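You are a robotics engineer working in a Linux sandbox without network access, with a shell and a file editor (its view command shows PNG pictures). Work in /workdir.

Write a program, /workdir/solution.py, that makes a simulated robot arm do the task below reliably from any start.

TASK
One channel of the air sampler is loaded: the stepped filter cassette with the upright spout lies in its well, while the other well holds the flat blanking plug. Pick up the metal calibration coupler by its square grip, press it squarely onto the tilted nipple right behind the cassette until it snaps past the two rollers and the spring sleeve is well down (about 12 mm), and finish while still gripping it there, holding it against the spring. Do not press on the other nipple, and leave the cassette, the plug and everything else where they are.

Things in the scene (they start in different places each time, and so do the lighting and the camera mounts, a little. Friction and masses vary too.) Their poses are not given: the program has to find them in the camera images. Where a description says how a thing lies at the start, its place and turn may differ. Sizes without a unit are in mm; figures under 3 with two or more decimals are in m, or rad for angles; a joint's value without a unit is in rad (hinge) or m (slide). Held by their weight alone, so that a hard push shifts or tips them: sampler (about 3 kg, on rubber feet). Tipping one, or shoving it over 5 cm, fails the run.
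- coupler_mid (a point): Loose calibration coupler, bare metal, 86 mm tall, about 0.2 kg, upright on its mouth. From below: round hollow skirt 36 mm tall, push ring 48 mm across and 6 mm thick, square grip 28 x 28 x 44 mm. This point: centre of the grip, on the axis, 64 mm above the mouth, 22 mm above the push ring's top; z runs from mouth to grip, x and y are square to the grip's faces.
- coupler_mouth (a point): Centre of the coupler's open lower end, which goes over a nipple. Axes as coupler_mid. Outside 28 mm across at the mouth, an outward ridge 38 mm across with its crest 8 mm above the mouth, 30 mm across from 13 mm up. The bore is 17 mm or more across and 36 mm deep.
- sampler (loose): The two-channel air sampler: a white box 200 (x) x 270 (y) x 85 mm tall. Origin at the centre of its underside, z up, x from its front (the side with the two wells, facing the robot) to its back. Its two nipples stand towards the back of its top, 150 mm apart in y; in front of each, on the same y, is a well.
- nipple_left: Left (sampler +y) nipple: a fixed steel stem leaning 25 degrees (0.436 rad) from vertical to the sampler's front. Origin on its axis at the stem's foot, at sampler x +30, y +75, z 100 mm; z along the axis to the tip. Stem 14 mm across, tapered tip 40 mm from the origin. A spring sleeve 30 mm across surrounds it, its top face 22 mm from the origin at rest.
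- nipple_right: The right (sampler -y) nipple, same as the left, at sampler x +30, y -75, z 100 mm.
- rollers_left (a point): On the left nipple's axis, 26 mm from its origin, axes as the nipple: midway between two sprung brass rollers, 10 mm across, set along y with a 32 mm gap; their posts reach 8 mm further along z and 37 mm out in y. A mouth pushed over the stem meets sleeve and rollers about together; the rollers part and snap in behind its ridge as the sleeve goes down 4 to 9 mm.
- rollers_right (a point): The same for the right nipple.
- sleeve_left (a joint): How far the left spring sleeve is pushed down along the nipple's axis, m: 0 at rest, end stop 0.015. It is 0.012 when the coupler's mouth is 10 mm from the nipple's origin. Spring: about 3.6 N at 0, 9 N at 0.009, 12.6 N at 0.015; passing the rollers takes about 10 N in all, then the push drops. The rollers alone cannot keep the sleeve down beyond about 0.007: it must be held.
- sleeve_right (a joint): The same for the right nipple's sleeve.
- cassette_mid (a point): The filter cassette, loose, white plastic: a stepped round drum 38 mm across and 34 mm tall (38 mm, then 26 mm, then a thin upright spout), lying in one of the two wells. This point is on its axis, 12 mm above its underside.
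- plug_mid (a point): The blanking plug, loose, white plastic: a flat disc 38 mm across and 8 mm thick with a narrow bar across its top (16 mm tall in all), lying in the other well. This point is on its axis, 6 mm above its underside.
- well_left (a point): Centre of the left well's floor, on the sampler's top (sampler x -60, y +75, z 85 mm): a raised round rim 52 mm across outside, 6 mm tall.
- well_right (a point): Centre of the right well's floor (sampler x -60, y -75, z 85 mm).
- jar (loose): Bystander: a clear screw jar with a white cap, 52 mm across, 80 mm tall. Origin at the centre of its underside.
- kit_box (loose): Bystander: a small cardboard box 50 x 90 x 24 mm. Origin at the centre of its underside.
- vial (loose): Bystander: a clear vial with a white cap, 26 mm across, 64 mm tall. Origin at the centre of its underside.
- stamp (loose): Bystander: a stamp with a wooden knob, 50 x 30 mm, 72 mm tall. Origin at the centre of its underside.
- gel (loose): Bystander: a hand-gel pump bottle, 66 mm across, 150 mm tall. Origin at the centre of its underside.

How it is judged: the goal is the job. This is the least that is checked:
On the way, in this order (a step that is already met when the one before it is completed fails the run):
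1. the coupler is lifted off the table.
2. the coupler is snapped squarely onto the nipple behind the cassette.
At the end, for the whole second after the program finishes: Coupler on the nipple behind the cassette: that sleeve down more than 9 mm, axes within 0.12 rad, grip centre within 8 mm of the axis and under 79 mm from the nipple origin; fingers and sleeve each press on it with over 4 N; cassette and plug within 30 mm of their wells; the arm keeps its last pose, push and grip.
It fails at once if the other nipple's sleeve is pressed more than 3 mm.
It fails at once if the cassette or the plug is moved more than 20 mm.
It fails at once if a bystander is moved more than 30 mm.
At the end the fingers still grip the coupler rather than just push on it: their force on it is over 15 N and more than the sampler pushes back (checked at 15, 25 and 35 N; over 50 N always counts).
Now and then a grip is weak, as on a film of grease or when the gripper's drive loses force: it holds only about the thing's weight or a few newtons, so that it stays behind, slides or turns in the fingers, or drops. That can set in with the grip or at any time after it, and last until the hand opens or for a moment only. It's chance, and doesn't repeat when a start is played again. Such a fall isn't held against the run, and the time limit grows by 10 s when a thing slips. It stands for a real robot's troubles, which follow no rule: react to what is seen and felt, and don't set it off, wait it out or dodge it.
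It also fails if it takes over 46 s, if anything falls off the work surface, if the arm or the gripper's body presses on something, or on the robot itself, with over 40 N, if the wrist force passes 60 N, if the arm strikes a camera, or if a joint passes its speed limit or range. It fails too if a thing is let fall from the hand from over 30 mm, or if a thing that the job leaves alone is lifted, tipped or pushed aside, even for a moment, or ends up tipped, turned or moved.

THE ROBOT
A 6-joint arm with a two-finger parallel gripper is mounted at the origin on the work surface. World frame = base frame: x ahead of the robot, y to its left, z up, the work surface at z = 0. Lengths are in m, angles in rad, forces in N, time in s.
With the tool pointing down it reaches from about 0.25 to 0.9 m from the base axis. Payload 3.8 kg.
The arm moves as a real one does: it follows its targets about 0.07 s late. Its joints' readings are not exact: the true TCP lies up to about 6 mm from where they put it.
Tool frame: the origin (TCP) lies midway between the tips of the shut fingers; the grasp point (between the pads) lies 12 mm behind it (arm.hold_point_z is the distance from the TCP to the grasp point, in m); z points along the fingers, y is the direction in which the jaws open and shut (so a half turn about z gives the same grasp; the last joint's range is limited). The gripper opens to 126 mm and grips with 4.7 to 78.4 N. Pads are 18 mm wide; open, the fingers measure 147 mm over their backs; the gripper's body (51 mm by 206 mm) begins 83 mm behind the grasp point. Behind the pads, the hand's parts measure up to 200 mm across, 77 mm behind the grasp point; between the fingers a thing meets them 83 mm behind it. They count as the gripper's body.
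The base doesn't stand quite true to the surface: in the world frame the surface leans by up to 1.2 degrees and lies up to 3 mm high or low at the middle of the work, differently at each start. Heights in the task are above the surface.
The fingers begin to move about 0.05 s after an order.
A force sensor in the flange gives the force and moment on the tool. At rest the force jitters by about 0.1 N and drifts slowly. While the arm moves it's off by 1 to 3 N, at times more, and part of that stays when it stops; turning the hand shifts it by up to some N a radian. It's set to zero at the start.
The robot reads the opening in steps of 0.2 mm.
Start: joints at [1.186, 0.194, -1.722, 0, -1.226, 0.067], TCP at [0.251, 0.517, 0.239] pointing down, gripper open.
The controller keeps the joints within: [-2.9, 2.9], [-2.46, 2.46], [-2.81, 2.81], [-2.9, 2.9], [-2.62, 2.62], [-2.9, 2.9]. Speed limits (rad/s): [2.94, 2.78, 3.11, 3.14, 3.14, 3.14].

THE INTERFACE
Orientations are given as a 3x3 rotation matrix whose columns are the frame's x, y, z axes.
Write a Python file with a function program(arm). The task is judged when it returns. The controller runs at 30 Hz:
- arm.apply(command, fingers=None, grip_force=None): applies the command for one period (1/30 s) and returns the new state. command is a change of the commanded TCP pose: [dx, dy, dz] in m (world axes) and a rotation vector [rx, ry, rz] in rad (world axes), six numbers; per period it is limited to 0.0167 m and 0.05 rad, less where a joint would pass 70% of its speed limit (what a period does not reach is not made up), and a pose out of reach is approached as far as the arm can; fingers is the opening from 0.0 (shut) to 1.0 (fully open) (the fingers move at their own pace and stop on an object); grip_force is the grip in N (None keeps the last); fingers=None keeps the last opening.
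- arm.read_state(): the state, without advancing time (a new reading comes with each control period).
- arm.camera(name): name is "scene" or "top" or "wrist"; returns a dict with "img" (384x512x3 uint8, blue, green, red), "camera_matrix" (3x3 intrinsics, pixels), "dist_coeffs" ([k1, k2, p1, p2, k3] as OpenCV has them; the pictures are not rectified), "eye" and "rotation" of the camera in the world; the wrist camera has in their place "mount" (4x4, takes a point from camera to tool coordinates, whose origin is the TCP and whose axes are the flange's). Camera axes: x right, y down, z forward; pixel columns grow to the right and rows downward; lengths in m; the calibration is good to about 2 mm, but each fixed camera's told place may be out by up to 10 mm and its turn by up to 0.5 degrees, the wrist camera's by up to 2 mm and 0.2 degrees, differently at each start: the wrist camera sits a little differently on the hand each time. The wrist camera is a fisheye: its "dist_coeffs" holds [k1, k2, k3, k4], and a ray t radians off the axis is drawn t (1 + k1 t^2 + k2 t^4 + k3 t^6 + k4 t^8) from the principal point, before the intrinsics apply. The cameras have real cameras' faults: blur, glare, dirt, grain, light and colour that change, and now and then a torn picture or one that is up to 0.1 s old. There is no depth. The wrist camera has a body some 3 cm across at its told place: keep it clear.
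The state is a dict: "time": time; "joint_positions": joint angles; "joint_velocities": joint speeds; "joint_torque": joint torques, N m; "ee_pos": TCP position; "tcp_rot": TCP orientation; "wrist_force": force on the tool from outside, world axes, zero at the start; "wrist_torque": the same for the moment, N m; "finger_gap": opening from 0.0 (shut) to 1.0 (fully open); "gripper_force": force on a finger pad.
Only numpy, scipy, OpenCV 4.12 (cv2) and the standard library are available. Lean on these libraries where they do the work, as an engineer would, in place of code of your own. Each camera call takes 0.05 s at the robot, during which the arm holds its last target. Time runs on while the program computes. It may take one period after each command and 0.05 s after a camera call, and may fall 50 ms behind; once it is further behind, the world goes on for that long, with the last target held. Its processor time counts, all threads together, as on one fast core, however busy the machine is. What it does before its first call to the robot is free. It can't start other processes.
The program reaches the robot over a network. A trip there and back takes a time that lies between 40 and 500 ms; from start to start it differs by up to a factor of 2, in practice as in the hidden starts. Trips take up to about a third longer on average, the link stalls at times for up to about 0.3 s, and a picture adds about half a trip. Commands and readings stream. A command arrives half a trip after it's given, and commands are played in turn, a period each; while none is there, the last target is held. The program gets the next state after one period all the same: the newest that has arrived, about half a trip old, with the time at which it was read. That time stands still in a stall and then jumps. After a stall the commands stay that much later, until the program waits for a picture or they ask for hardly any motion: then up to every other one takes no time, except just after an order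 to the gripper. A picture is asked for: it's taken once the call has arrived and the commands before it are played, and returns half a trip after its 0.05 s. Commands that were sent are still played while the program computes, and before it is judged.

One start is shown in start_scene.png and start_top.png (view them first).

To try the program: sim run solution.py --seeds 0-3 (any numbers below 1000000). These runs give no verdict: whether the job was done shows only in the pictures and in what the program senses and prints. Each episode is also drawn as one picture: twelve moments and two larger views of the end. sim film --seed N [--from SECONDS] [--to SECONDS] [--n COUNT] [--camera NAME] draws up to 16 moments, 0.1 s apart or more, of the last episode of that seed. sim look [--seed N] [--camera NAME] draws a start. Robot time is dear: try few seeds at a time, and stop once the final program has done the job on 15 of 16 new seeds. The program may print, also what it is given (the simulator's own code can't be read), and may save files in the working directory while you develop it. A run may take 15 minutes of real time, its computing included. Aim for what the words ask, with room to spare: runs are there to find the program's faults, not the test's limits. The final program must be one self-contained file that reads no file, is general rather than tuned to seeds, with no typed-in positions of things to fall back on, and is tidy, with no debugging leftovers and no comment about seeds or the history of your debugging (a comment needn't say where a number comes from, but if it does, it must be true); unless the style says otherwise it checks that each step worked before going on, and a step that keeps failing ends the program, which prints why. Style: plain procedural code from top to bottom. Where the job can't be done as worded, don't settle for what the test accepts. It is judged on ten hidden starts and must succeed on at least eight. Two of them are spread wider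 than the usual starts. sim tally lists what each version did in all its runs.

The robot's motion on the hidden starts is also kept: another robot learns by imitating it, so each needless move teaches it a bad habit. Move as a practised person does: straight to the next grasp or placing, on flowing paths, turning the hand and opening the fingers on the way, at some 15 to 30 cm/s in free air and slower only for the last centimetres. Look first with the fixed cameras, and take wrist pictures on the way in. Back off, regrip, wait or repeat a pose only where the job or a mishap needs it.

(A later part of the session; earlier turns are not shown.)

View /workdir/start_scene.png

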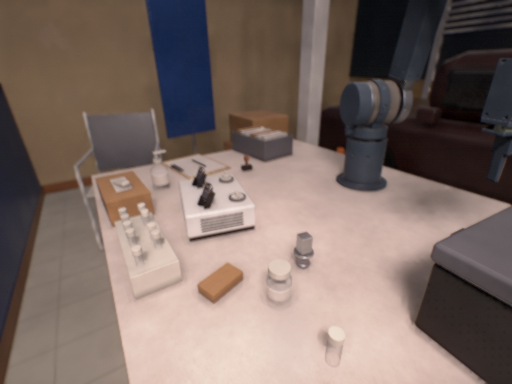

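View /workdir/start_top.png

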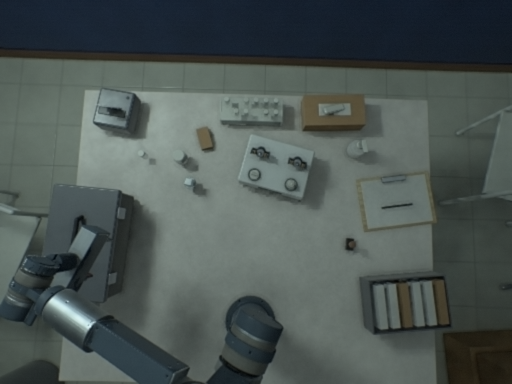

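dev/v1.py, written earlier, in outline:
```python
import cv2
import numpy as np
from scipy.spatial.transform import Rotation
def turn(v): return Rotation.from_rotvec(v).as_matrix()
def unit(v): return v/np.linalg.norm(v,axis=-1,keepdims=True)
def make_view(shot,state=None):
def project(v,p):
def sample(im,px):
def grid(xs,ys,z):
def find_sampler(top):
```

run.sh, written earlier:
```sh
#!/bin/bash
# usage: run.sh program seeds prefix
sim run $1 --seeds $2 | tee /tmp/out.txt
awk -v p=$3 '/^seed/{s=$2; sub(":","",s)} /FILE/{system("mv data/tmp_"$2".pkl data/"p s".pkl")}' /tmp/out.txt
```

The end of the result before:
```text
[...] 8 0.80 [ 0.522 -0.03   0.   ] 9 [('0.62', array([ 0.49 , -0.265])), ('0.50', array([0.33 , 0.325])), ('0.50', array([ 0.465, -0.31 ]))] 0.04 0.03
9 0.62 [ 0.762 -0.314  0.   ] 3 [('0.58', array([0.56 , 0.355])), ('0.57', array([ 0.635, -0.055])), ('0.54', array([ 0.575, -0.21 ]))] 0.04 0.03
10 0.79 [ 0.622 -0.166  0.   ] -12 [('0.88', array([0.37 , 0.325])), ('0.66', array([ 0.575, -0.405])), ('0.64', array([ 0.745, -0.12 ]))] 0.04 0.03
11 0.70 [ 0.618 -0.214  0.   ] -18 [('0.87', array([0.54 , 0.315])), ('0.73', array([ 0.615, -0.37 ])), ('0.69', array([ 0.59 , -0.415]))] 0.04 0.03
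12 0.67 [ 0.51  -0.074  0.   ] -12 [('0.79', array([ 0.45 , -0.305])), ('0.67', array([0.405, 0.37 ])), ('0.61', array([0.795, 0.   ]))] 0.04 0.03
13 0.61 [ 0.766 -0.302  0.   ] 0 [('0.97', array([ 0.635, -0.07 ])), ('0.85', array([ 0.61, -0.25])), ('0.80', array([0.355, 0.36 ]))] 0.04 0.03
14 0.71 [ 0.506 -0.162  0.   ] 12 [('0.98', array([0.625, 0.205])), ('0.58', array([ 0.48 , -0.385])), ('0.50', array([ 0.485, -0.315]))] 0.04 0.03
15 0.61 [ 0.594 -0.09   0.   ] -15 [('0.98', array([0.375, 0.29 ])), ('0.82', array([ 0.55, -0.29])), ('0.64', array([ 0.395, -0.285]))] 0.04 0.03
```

```bash
cd /workdir; (cat dev/v1.py; cat <<'E'
import pickle
def program(arm):
    log=dict(shots=[],states=[])
    s=arm.read_state(); cur=[s['ee_pos'].copy(),s['tcp_rot'].copy()]
    def step(p,R,**k):
        st=arm.apply(np.r_[p-cur[0],Rotation.from_matrix(R@cur[1].T).as_rotvec()],**k); cur[:]=[p,R]; log['states'].append((p,R,st))
    def move(p,R,**k):
        p0,R0=cur; w=Rotation.from_matrix(R@R0.T).as_rotvec()
        n=int(30*max(np.linalg.norm(p-p0)/.22,np.linalg.norm(w)/.7,.5))
        for i in range(1,n+1):
            u=i/n; u=u**3*(10-15*u+6*u*u); step(p0+u*(p-p0),turn(u*w)@R0,**k)
    def snap(c='wrist'):
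        for _ in range(2): step(*cur)
        sh=arm.camera(c); log['shots'].append((c,sh,arm.read_state())); return make_view(sh,arm.read_state())
    top,sc=snap('top'),snap('scene')
    S=find_sampler(top); c=[p for _,p in find_coupler(sc,top,S) if p[1]>.2][0]
    D=np.diag([1.,-1,-1]); R=turn(UP*.6)@D
    move(c+UP*.24,R); snap()
    move(c+UP*.17,R); snap()
    move(c+UP*.125,R); snap()
    move(c+UP*.22,R)
    Rs=turn(UP*S[2]); Rn=Rs@turn([0,-.436,0])
    move(S[1]+Rs@[-.10,0,.24],Rn@D); snap()
    move(S[1]+Rs@[-.08,.075,.17],Rn@D); snap()
    move(S[1]+Rs@[-.08,-.075,.17],Rs@D); snap()
    move(S[1]+Rs@[-.02,-.075,.17],Rs@D); snap()
    k=int(abs(top['eye'][0])*1e9); pickle.dump(log,open('data/tmp_%d.pkl'%k,'wb')); print('FILE',k)
E
) > dev/p1.py; dev/run.sh dev/p1.py 0-2 a
cat > dev/show2.py <<'E'
import pickle,sys,numpy as np,cv2
im=[]
for f in sys.argv[1:]:
    im+=[s['img'] for c,s,_ in pickle.load(open(f'data/{f}.pkl','rb'))['shots'] if c=='wrist']
while len(im)%4: im.append(im[0]*0)
cv2.imwrite('pics/w.png',np.vstack([np.hstack(im[i:i+4]) for i in range(0,len(im),4)]))
E
python3 dev/show2.py a0 a1
```

View /workdir/pics/w.png

```text
seed 0: ran (9.93 s, 0.09 s of it while the program computed)
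  peaks (forces smoothed over 0.04 s; joint_speed as a share of its limit): {'wrist_N': 2.93, 'joint_speed': 0.48}
  printed:
    FILE 347888183
seed 1: ran (10.52 s, 0.09 s of it while the program computed)
  peaks (forces smoothed over 0.04 s; joint_speed as a share of its limit): {'wrist_N': 2.92, 'joint_speed': 0.43}
  printed:
    FILE 349389663
seed 2: ran (9.98 s, 0.08 s of it while the program computed)
  peaks (forces smoothed over 0.04 s; joint_speed as a share of its limit): {'wrist_N': 2.88, 'joint_speed': 0.5}
  printed:
    FILE 334643218
seed 0 drawn, picture: /workdir/pics/film_19_0.png
seed 1 drawn, picture: /workdir/pics/film_19_1.png
seed 2 drawn, picture: /workdir/pics/film_19_2.png
3 run
```

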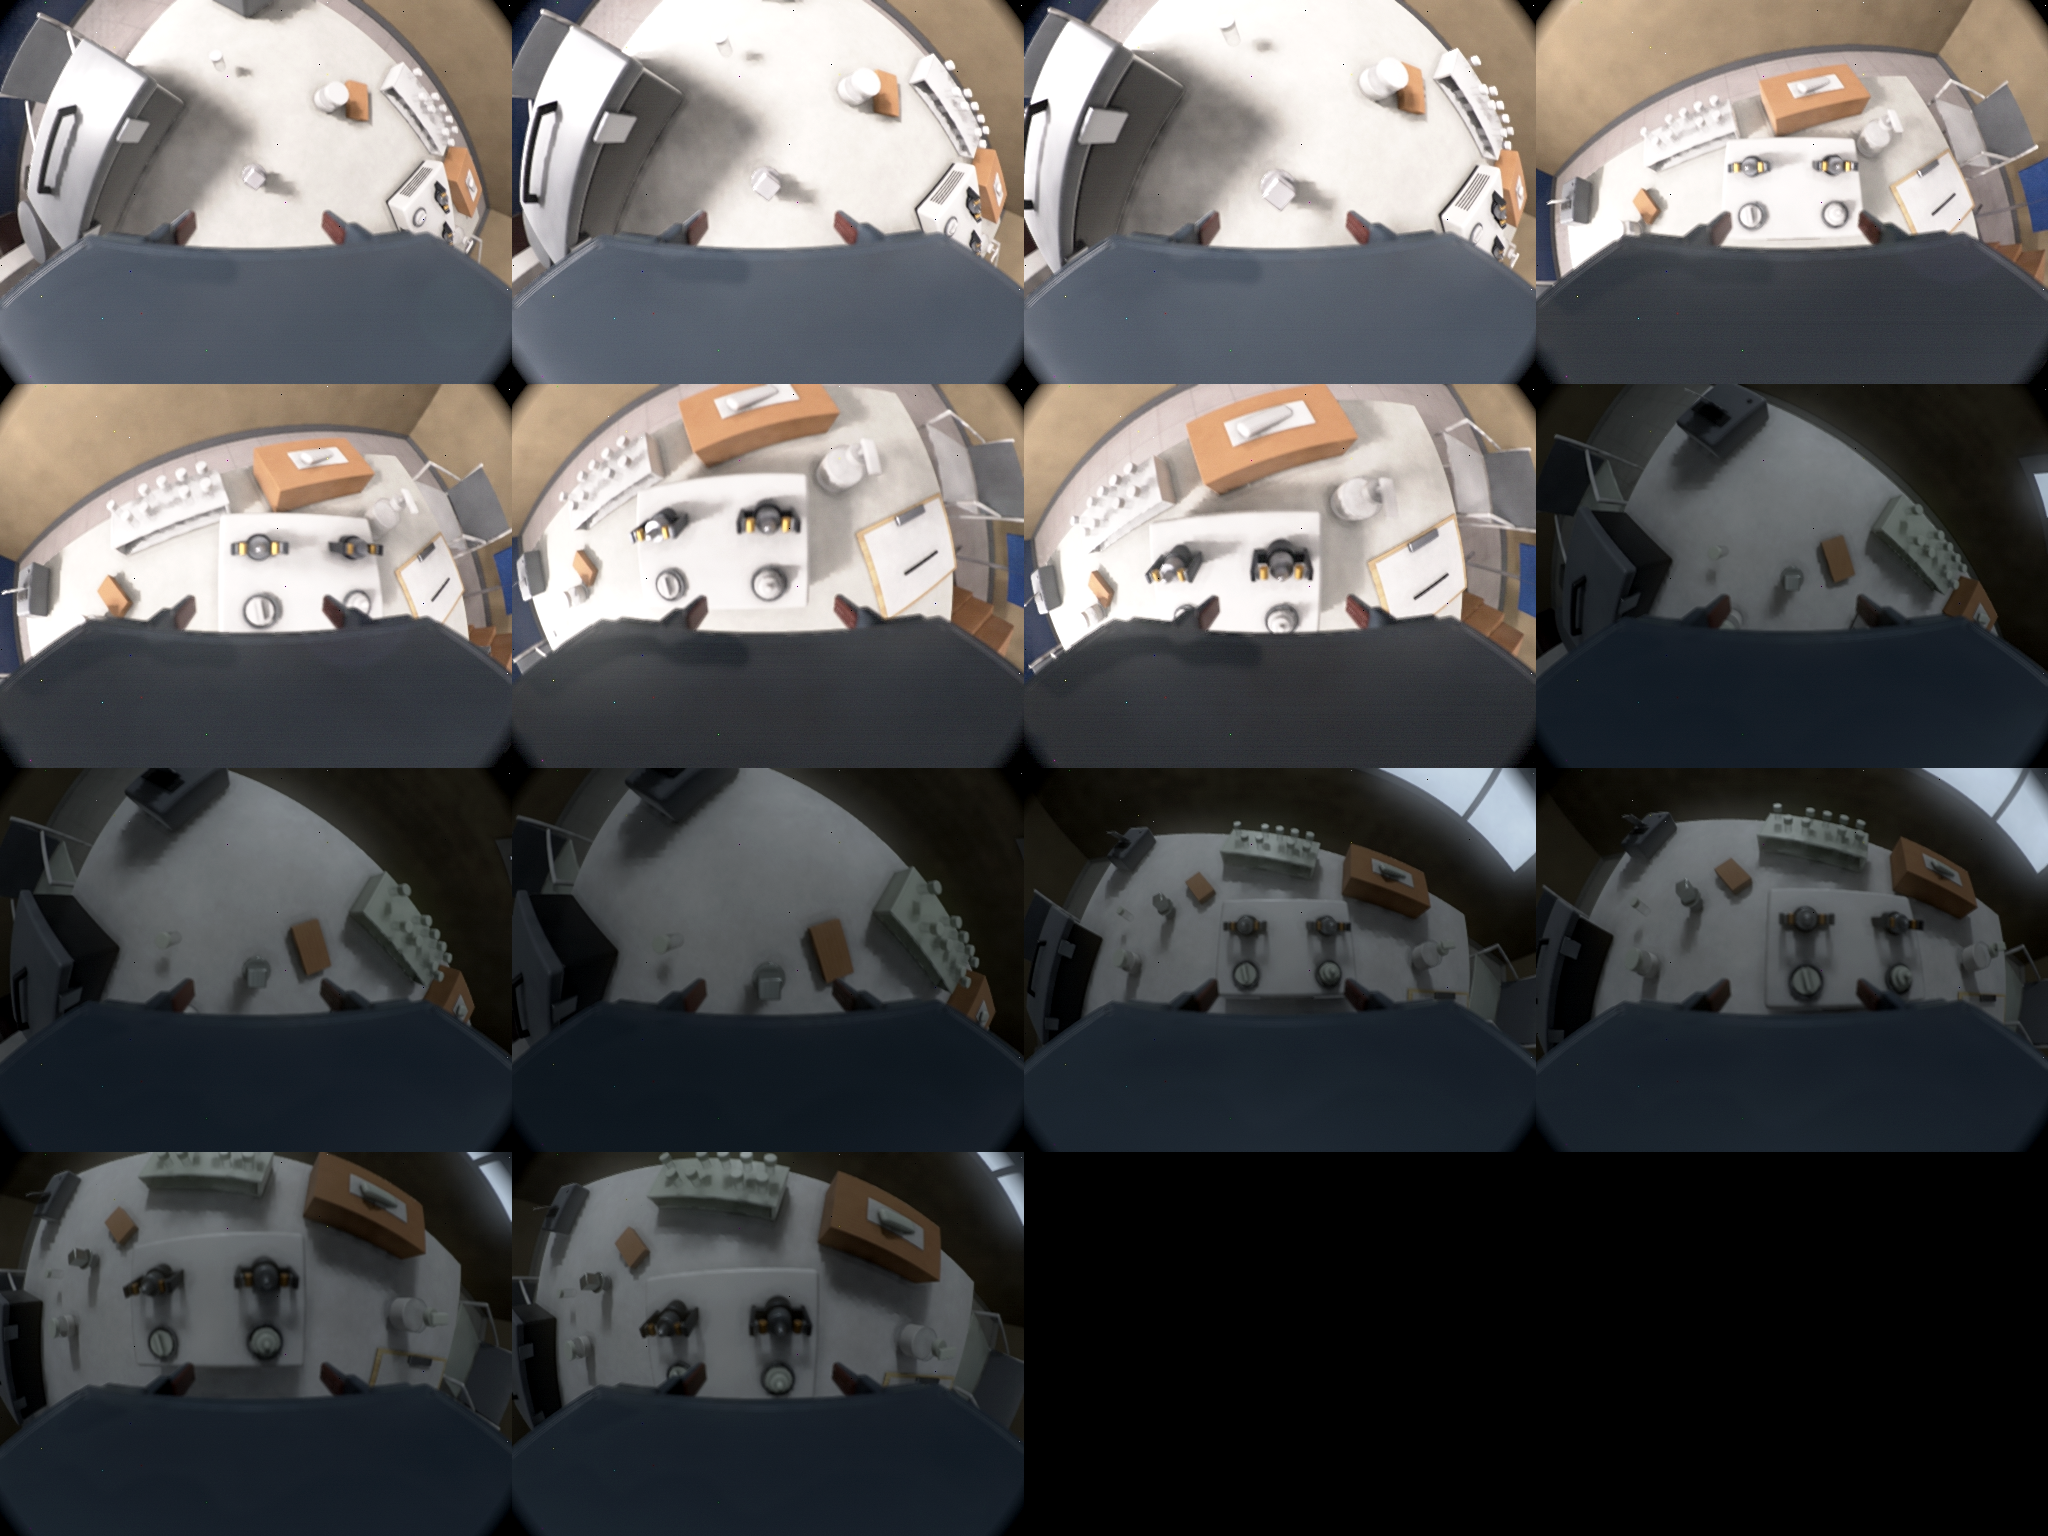

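```bash
cd /workdir; cat > dev/z.py <<'E'
import pickle,sys,numpy as np,cv2
def Z(a,f):
    a=a.astype(np.float32); a=(a/np.percentile(a,99)).clip(0,1)**.8*255
    return cv2.resize(a,None,fx=f,fy=f,interpolation=cv2.INTER_CUBIC)
r=[];q=[]
for f in ['a0','a1','a2']:
    im=[s['img'] for c,s,_ in pickle.load(open(f'data/{f}.pkl','rb'))['shots'] if c=='wrist']
    r.append(np.hstack([Z(i[160:240,215:295],6) for i in im[:3]]))
    q.append(np.hstack([Z(im[4][120:250,210:390],5),Z(im[5][95:225,115:305],5)]))
cv2.imwrite('pics/z1.png',np.vstack(r));cv2.imwrite('pics/z2.png',np.vstack(q))
E
python3 dev/z.py
```

View /workdir/pics/z1.png

View /workdir/pics/z2.png

View /workdir/pics/film_19_0.png

```text
[ WARN:0@0.097] global loadsave.cpp:1063 imwrite_ Unsupported depth image for selected encoder is fallbacked to CV_8U.
```

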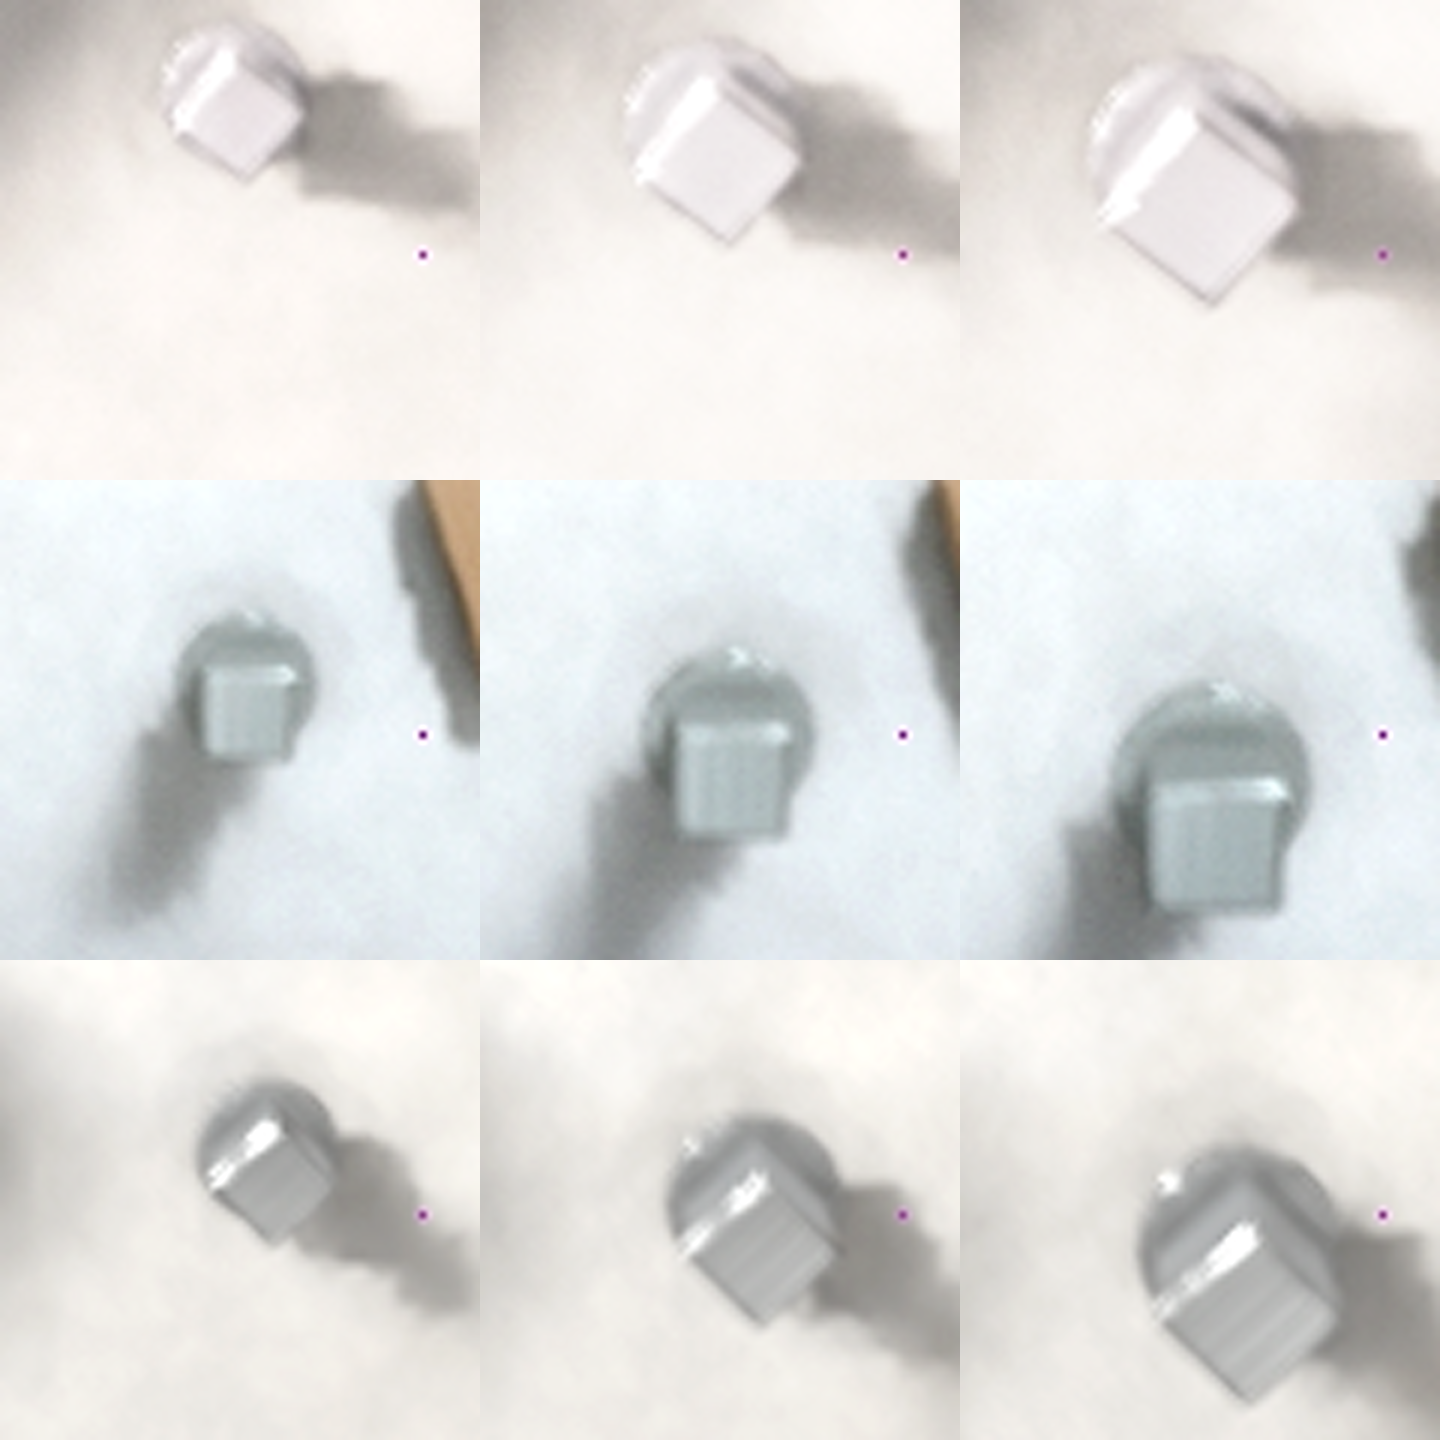

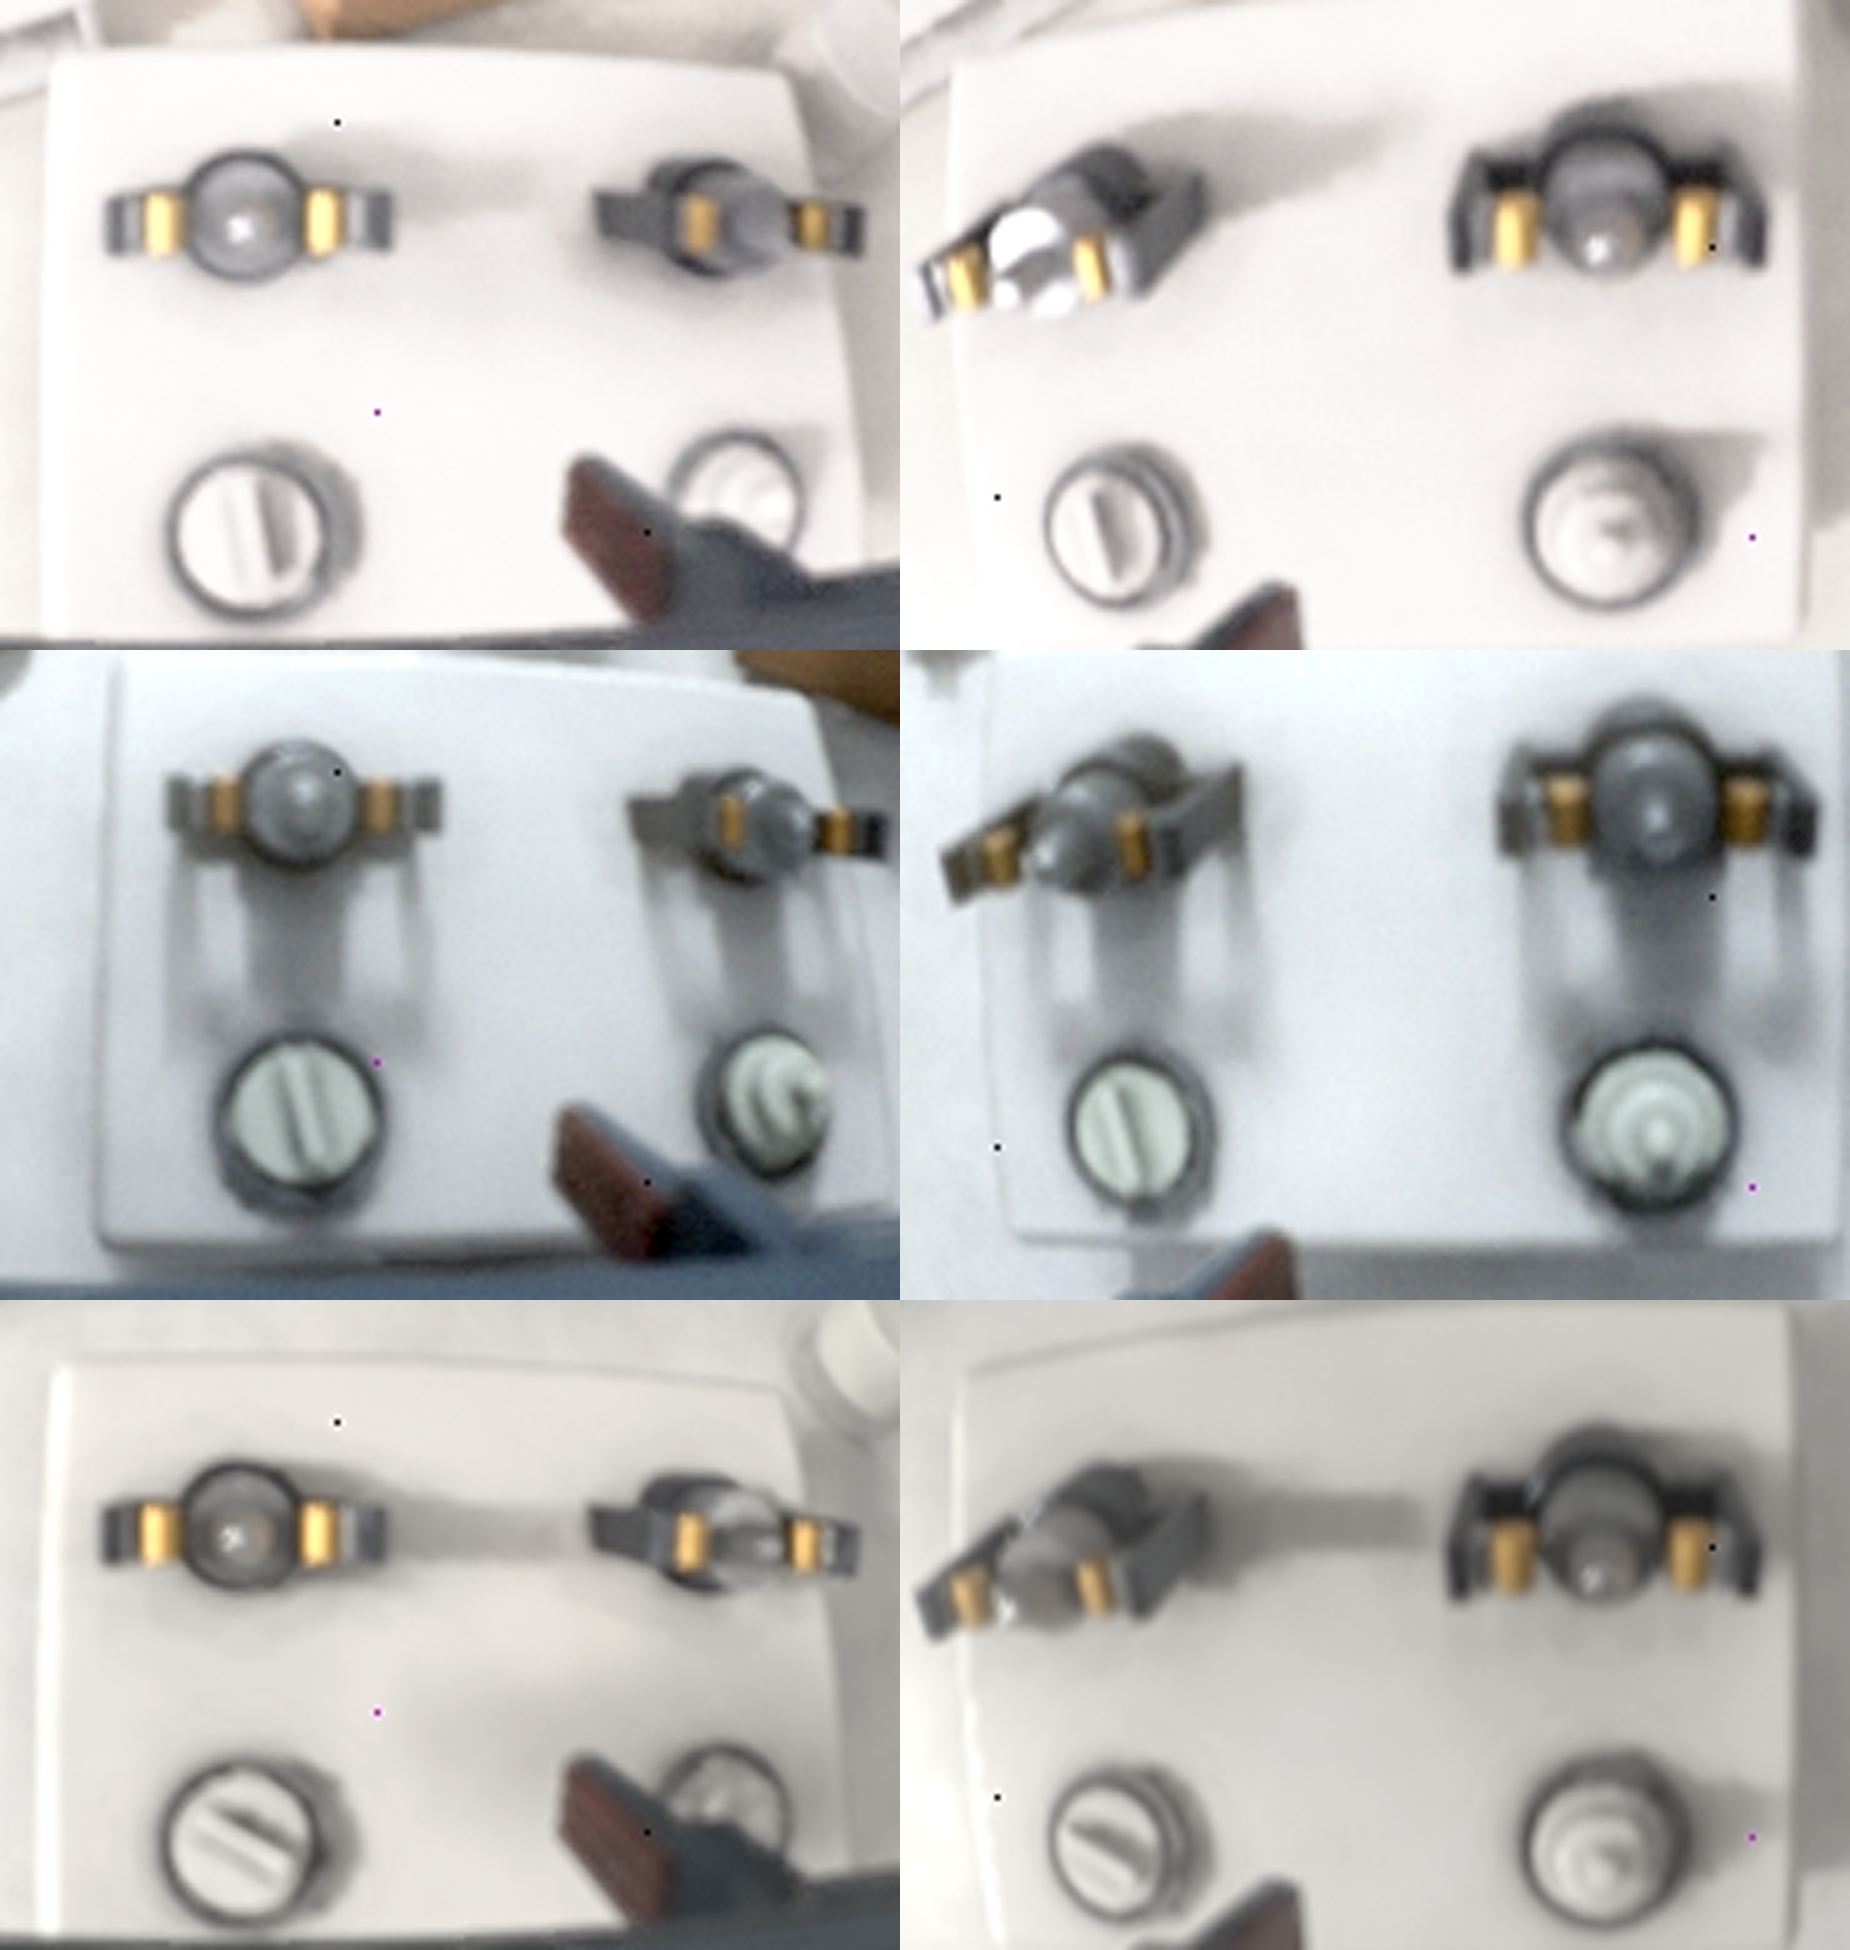

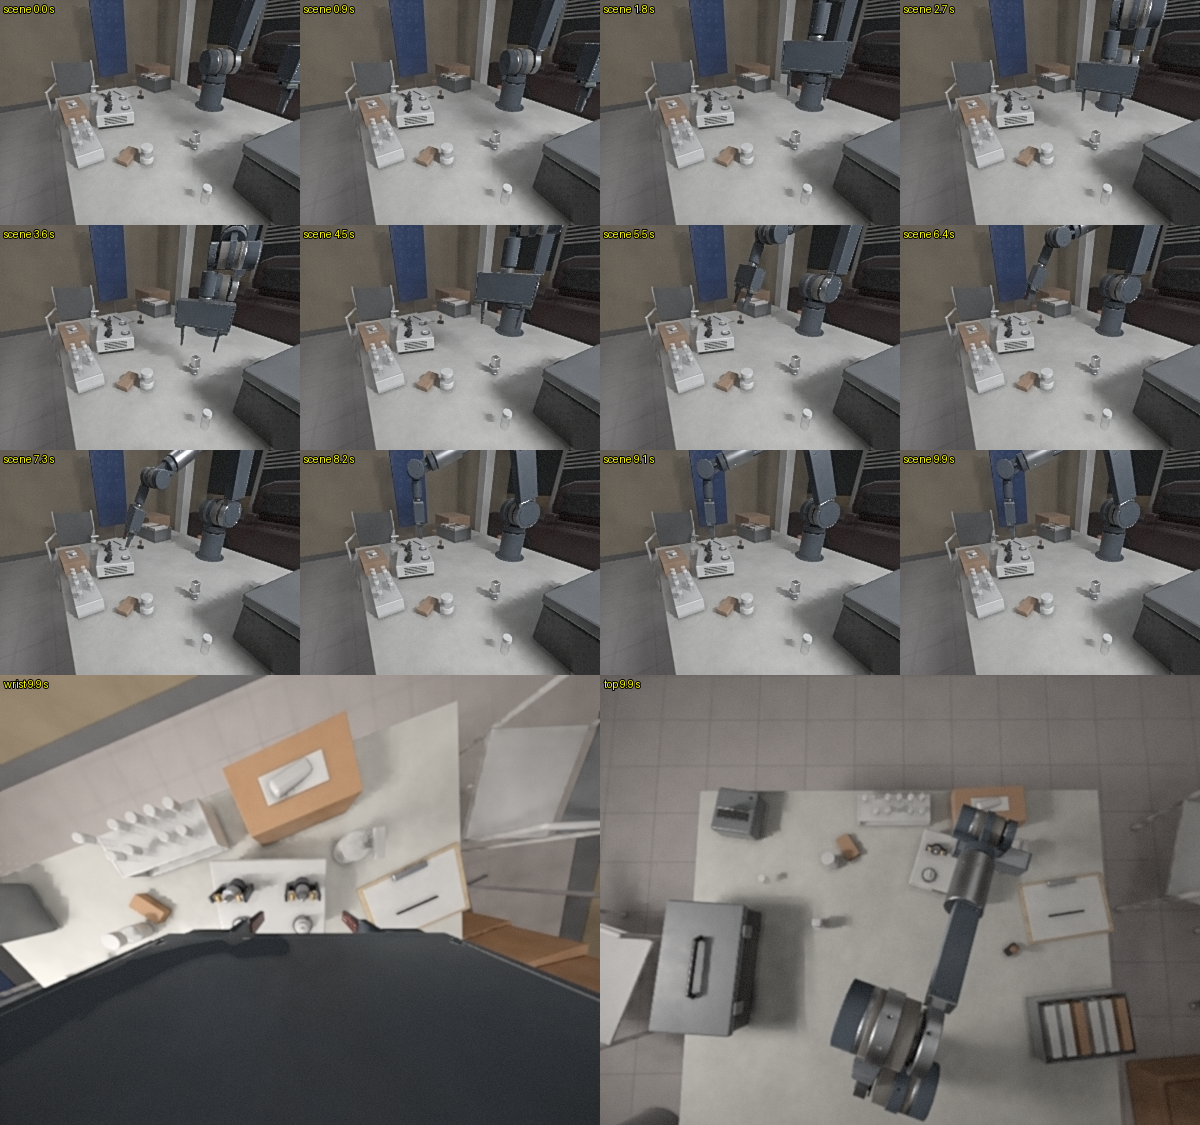

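```bash
cd /workdir; cat > dev/t2.py <<'E'
import pickle,sys; sys.path.insert(0,'dev')
from v1 import *
np.set_printoptions(precision=4,suppress=True,linewidth=170)
rows=[]
for i in (1,6,12):
    d=pickle.load(open(f'data/s{i}.pkl','rb')); vs=[make_view(d['top']),make_view(d['wrist'],d['state'])]
    r=[]
    for v,z in ((vs[0],.17),(vs[1],.15),(vs[1],.17),(vs[1],.19)):
        g=grid(np.arange(.65,.1,-.001),np.arange(.75,.3,-.001),z)
        im=sample(v['img'],project(v,g)); im=(im*(250/np.percentile(im,99))).clip(0,255).astype(np.uint8)
        for k in range(50,550,100): im[k,::3]=(0,0,255)
        for k in range(50,450,100): im[::3,k]=(0,0,255)
        r.append(im)
    rows.append(np.hstack(r))
cv2.imwrite('pics/z1.png',np.vstack(rows))
L=pickle.load(open('data/a1.pkl','rb'))
for p,R,s in L['states'][:150:4]: print(s['time'],p,(s['ee_pos']-p)*1000,Rotation.from_matrix(s['tcp_rot']@R.T).as_rotvec(),s['wrist_force'].round(1))
for c,_,s in L['shots']: print(s['time'],s['ee_pos'],abs(s['joint_velocities']).max())
print([pickle.load(open(f'data/s{i}.pkl','rb'))['state']['ee_pos'] for i in range(6)])
E
python3 dev/t2.py
```

View /workdir/pics/z1.png

```text
0.0 [0.2507 0.5166 0.2374] [0. 0. 0.] [0. 0. 0.] [0. 0. 0.]
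0.5417 [0.2507 0.5166 0.2374] [-0.0132  0.0112 -0.0007] [0. 0. 0.] [ 0.1  0.3 -0.1]
0.6667 [0.2524 0.5154 0.2374] [-1.6996  1.1802 -0.0024] [0.     0.     0.0023] [-0.2  0.1  0. ]
0.8 [0.2597 0.5104 0.2375] [-8.7723  6.1199 -0.0555] [-0.      0.      0.0117] [-0.5  0.2  0.1]
0.925 [0.2749 0.4998 0.2376] [-18.9631  14.2094  -0.1563] [-0.0001  0.0001  0.027 ] [-1.5  1.1 -0.4]
1.075 [0.299  0.4831 0.2377] [-26.9498  20.3786   0.3455] [ 0.0003 -0.      0.0383] [-1.6  1.5  0.3]
1.2083 [0.3314 0.4606 0.238 ] [-36.1766  25.8182   0.5719] [-0.0001  0.0003  0.05  ] [-0.8  0.8 -1.2]
1.3417 [0.3706 0.4334 0.2382] [-45.2641  32.0067   0.7273] [0.0001 0.0003 0.0619] [-0.4  0.6  0.9]
1.4667 [0.4144 0.403  0.2385] [-55.7154  37.2013   0.4216] [-0.0001  0.0005  0.0752] [-0.3  1.7 -1.3]
1.6083 [0.46   0.3714 0.2388] [-58.5948  37.698    1.7747] [ 0.0031 -0.0024  0.0763] [-2.   2.2 -1.3]
1.7417 [0.5045 0.3405 0.2391] [-60.2959  40.9146   2.5344] [ 0.0061 -0.0064  0.0808] [-2.5  0.5 -0.9]
1.875 [0.5451 0.3124 0.2394] [-55.3705  37.36     2.6395] [ 0.0053 -0.0065  0.0732] [-0.8  0.7  1.7]
2.0083 [0.5794 0.2886 0.2396] [-47.0876  31.4643   2.6616] [ 0.0046 -0.0068  0.0612] [-0.9 -0.7 -0.9]
2.1417 [0.6056 0.2704 0.2398] [-36.4327  24.0272   2.7143] [ 0.0042 -0.0071  0.0465] [-1.1  1.4 -0.4]
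2.275 [0.6231 0.2583 0.2399] [-24.581   15.7823   2.714 ] [ 0.0038 -0.0073  0.0304] [-0.1 -0.3  0.9]
2.3917 [0.6321 0.252  0.24  ] [-15.4194   9.3617   2.6315] [ 0.0031 -0.0062  0.0181] [-0.9 -0.5  0.7]
2.5417 [0.6349 0.2501 0.24  ] [-4.1133  2.8666  1.8857] [ 0.0021 -0.0043  0.0048] [-1.6 -0.2 -0. ]
2.675 [0.635 0.25  0.24 ] [-0.1774  0.6454  1.1424] [ 0.0013 -0.0026  0.0003] [-1.5 -0.6 -0. ]
2.9667 [0.635  0.25   0.2315] [-0.1213  0.5079  9.598 ] [ 0.0009 -0.0017  0.0003] [-2.2 -0.2 -0.1]
3.1 [0.635  0.25   0.2006] [ 1.1124  1.0786 38.0318] [ 0.0016 -0.0033  0.0003] [-2.7 -0.8  2.3]
3.2333 [0.635  0.25   0.1741] [ 3.9459  2.3856 38.9664] [ 0.0045 -0.0095  0.0003] [-0.7 -0.1 -0.3]
3.3667 [0.635 0.25  0.17 ] [0.0913 0.6022 9.2587] [-0.0005  0.0013  0.0003] [-2.6 -0.7 -2.1]
3.6833 [0.635  0.25   0.1674] [0.4452 0.77   2.5796] [-0.0001  0.0004  0.0003] [-1.4 -0.4 -0. ]
3.8167 [0.635  0.25   0.1503] [ 1.7819  1.3815 19.296 ] [ 0.0019 -0.0039  0.0003] [-1.3 -0.4  0.1]
3.9417 [0.635  0.25   0.1305] [ 3.2212  2.0507 30.4368] [ 0.0053 -0.0113  0.0003] [-2.2 -0.8  0.3]
4.0833 [0.635 0.25  0.125] [0.0804 0.5934 9.7978] [ 0.0014 -0.0028  0.0003] [-1.7 -0.6 -0.7]
4.4 [0.635  0.25   0.1268] [-1.4811 -0.1255 -3.8237] [-0.0013  0.003   0.0003] [-1.9 -0.7  0.4]
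4.5417 [0.635  0.25   0.1552] [ -1.3923  -0.0883 -31.5603] [-0.0011  0.0027  0.0003] [-1.1 -0.3 -2.1]
4.6583 [0.635  0.25   0.2001] [ -3.3924  -1.0046 -56.9379] [-0.0042  0.0094  0.0003] [-0.7 -1.2 -2.7]
4.8083 [0.635  0.25   0.2197] [  0.2119   0.6571 -24.8701] [ 0.0001 -0.0001  0.0003] [-2.2 -0.7  2.4]
4.925 [0.6347 0.2494 0.22  ] [ 3.3883  2.6318 -0.9367] [ 0.004  -0.0086  0.0009] [-1.9 -0.5  1.1]
5.0667 [0.632  0.243  0.2204] [4.9113 8.4187 1.0379] [-0.0007  0.0017  0.0069] [-1.6 -0.3  0.4]
5.2 [0.625  0.2262 0.2213] [ 8.3024 19.7989 -1.0508] [-0.0108  0.0236  0.0186] [-1.6  0.5 -0.1]
5.3333 [0.6128 0.1976 0.223 ] [13.8602 33.6372 -2.7181] [-0.0183  0.0394  0.0322] [-2.   0.3 -0.3]
5.4667 [0.5962 0.1582 0.2252] [19.4825 46.5472 -3.1819] [-0.0261  0.0535  0.0458] [-1.4  0.3 -0. ]
5.5917 [0.5762 0.111  0.2279] [24.1553 59.2754 -3.8354] [-0.0316  0.0681  0.0582] [-1.1  1.4 -0.7]
5.725 [0.5548 0.0603 0.2307] [25.5879 64.6217 -3.9973] [-0.0341  0.0747  0.0644] [-2.3  0.6 -1. ]
5.8667 [0.5339 0.0108 0.2335] [23.1979 61.0236 -3.5216] [-0.0317  0.0706  0.062 ] [-2.  -0.3 -0.3]
0.1917 [0.2507 0.5166 0.2374] 0.0013656565767142554
0.4167 [0.2507 0.5166 0.2374] 0.0014825810513810617
2.8333 [0.6349 0.2505 0.2411] 0.00170537967840243
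3.5833 [0.6352 0.2506 0.17  ] 0.012200249029566484
4.3167 [0.6335 0.2499 0.123 ] 0.00327318885325648
6.8083 [ 0.4852 -0.1037  0.2413] 0.005440946461502749
7.5417 [ 0.4835 -0.0231  0.1701] 0.026856847175845588
8.45 [ 0.527  -0.172   0.1692] 0.0520246482894324
9.1833 [ 0.5825 -0.1552  0.1719] 0.0025817006632957874
[array([0.2508, 0.5168, 0.2377]), array([0.2507, 0.5166, 0.2374]), array([0.2507, 0.5166, 0.2374]), array([0.2508, 0.5168, 0.2376]), array([0.2508, 0.5169, 0.2377]), array([0.2508, 0.5168, 0.2376])]
```

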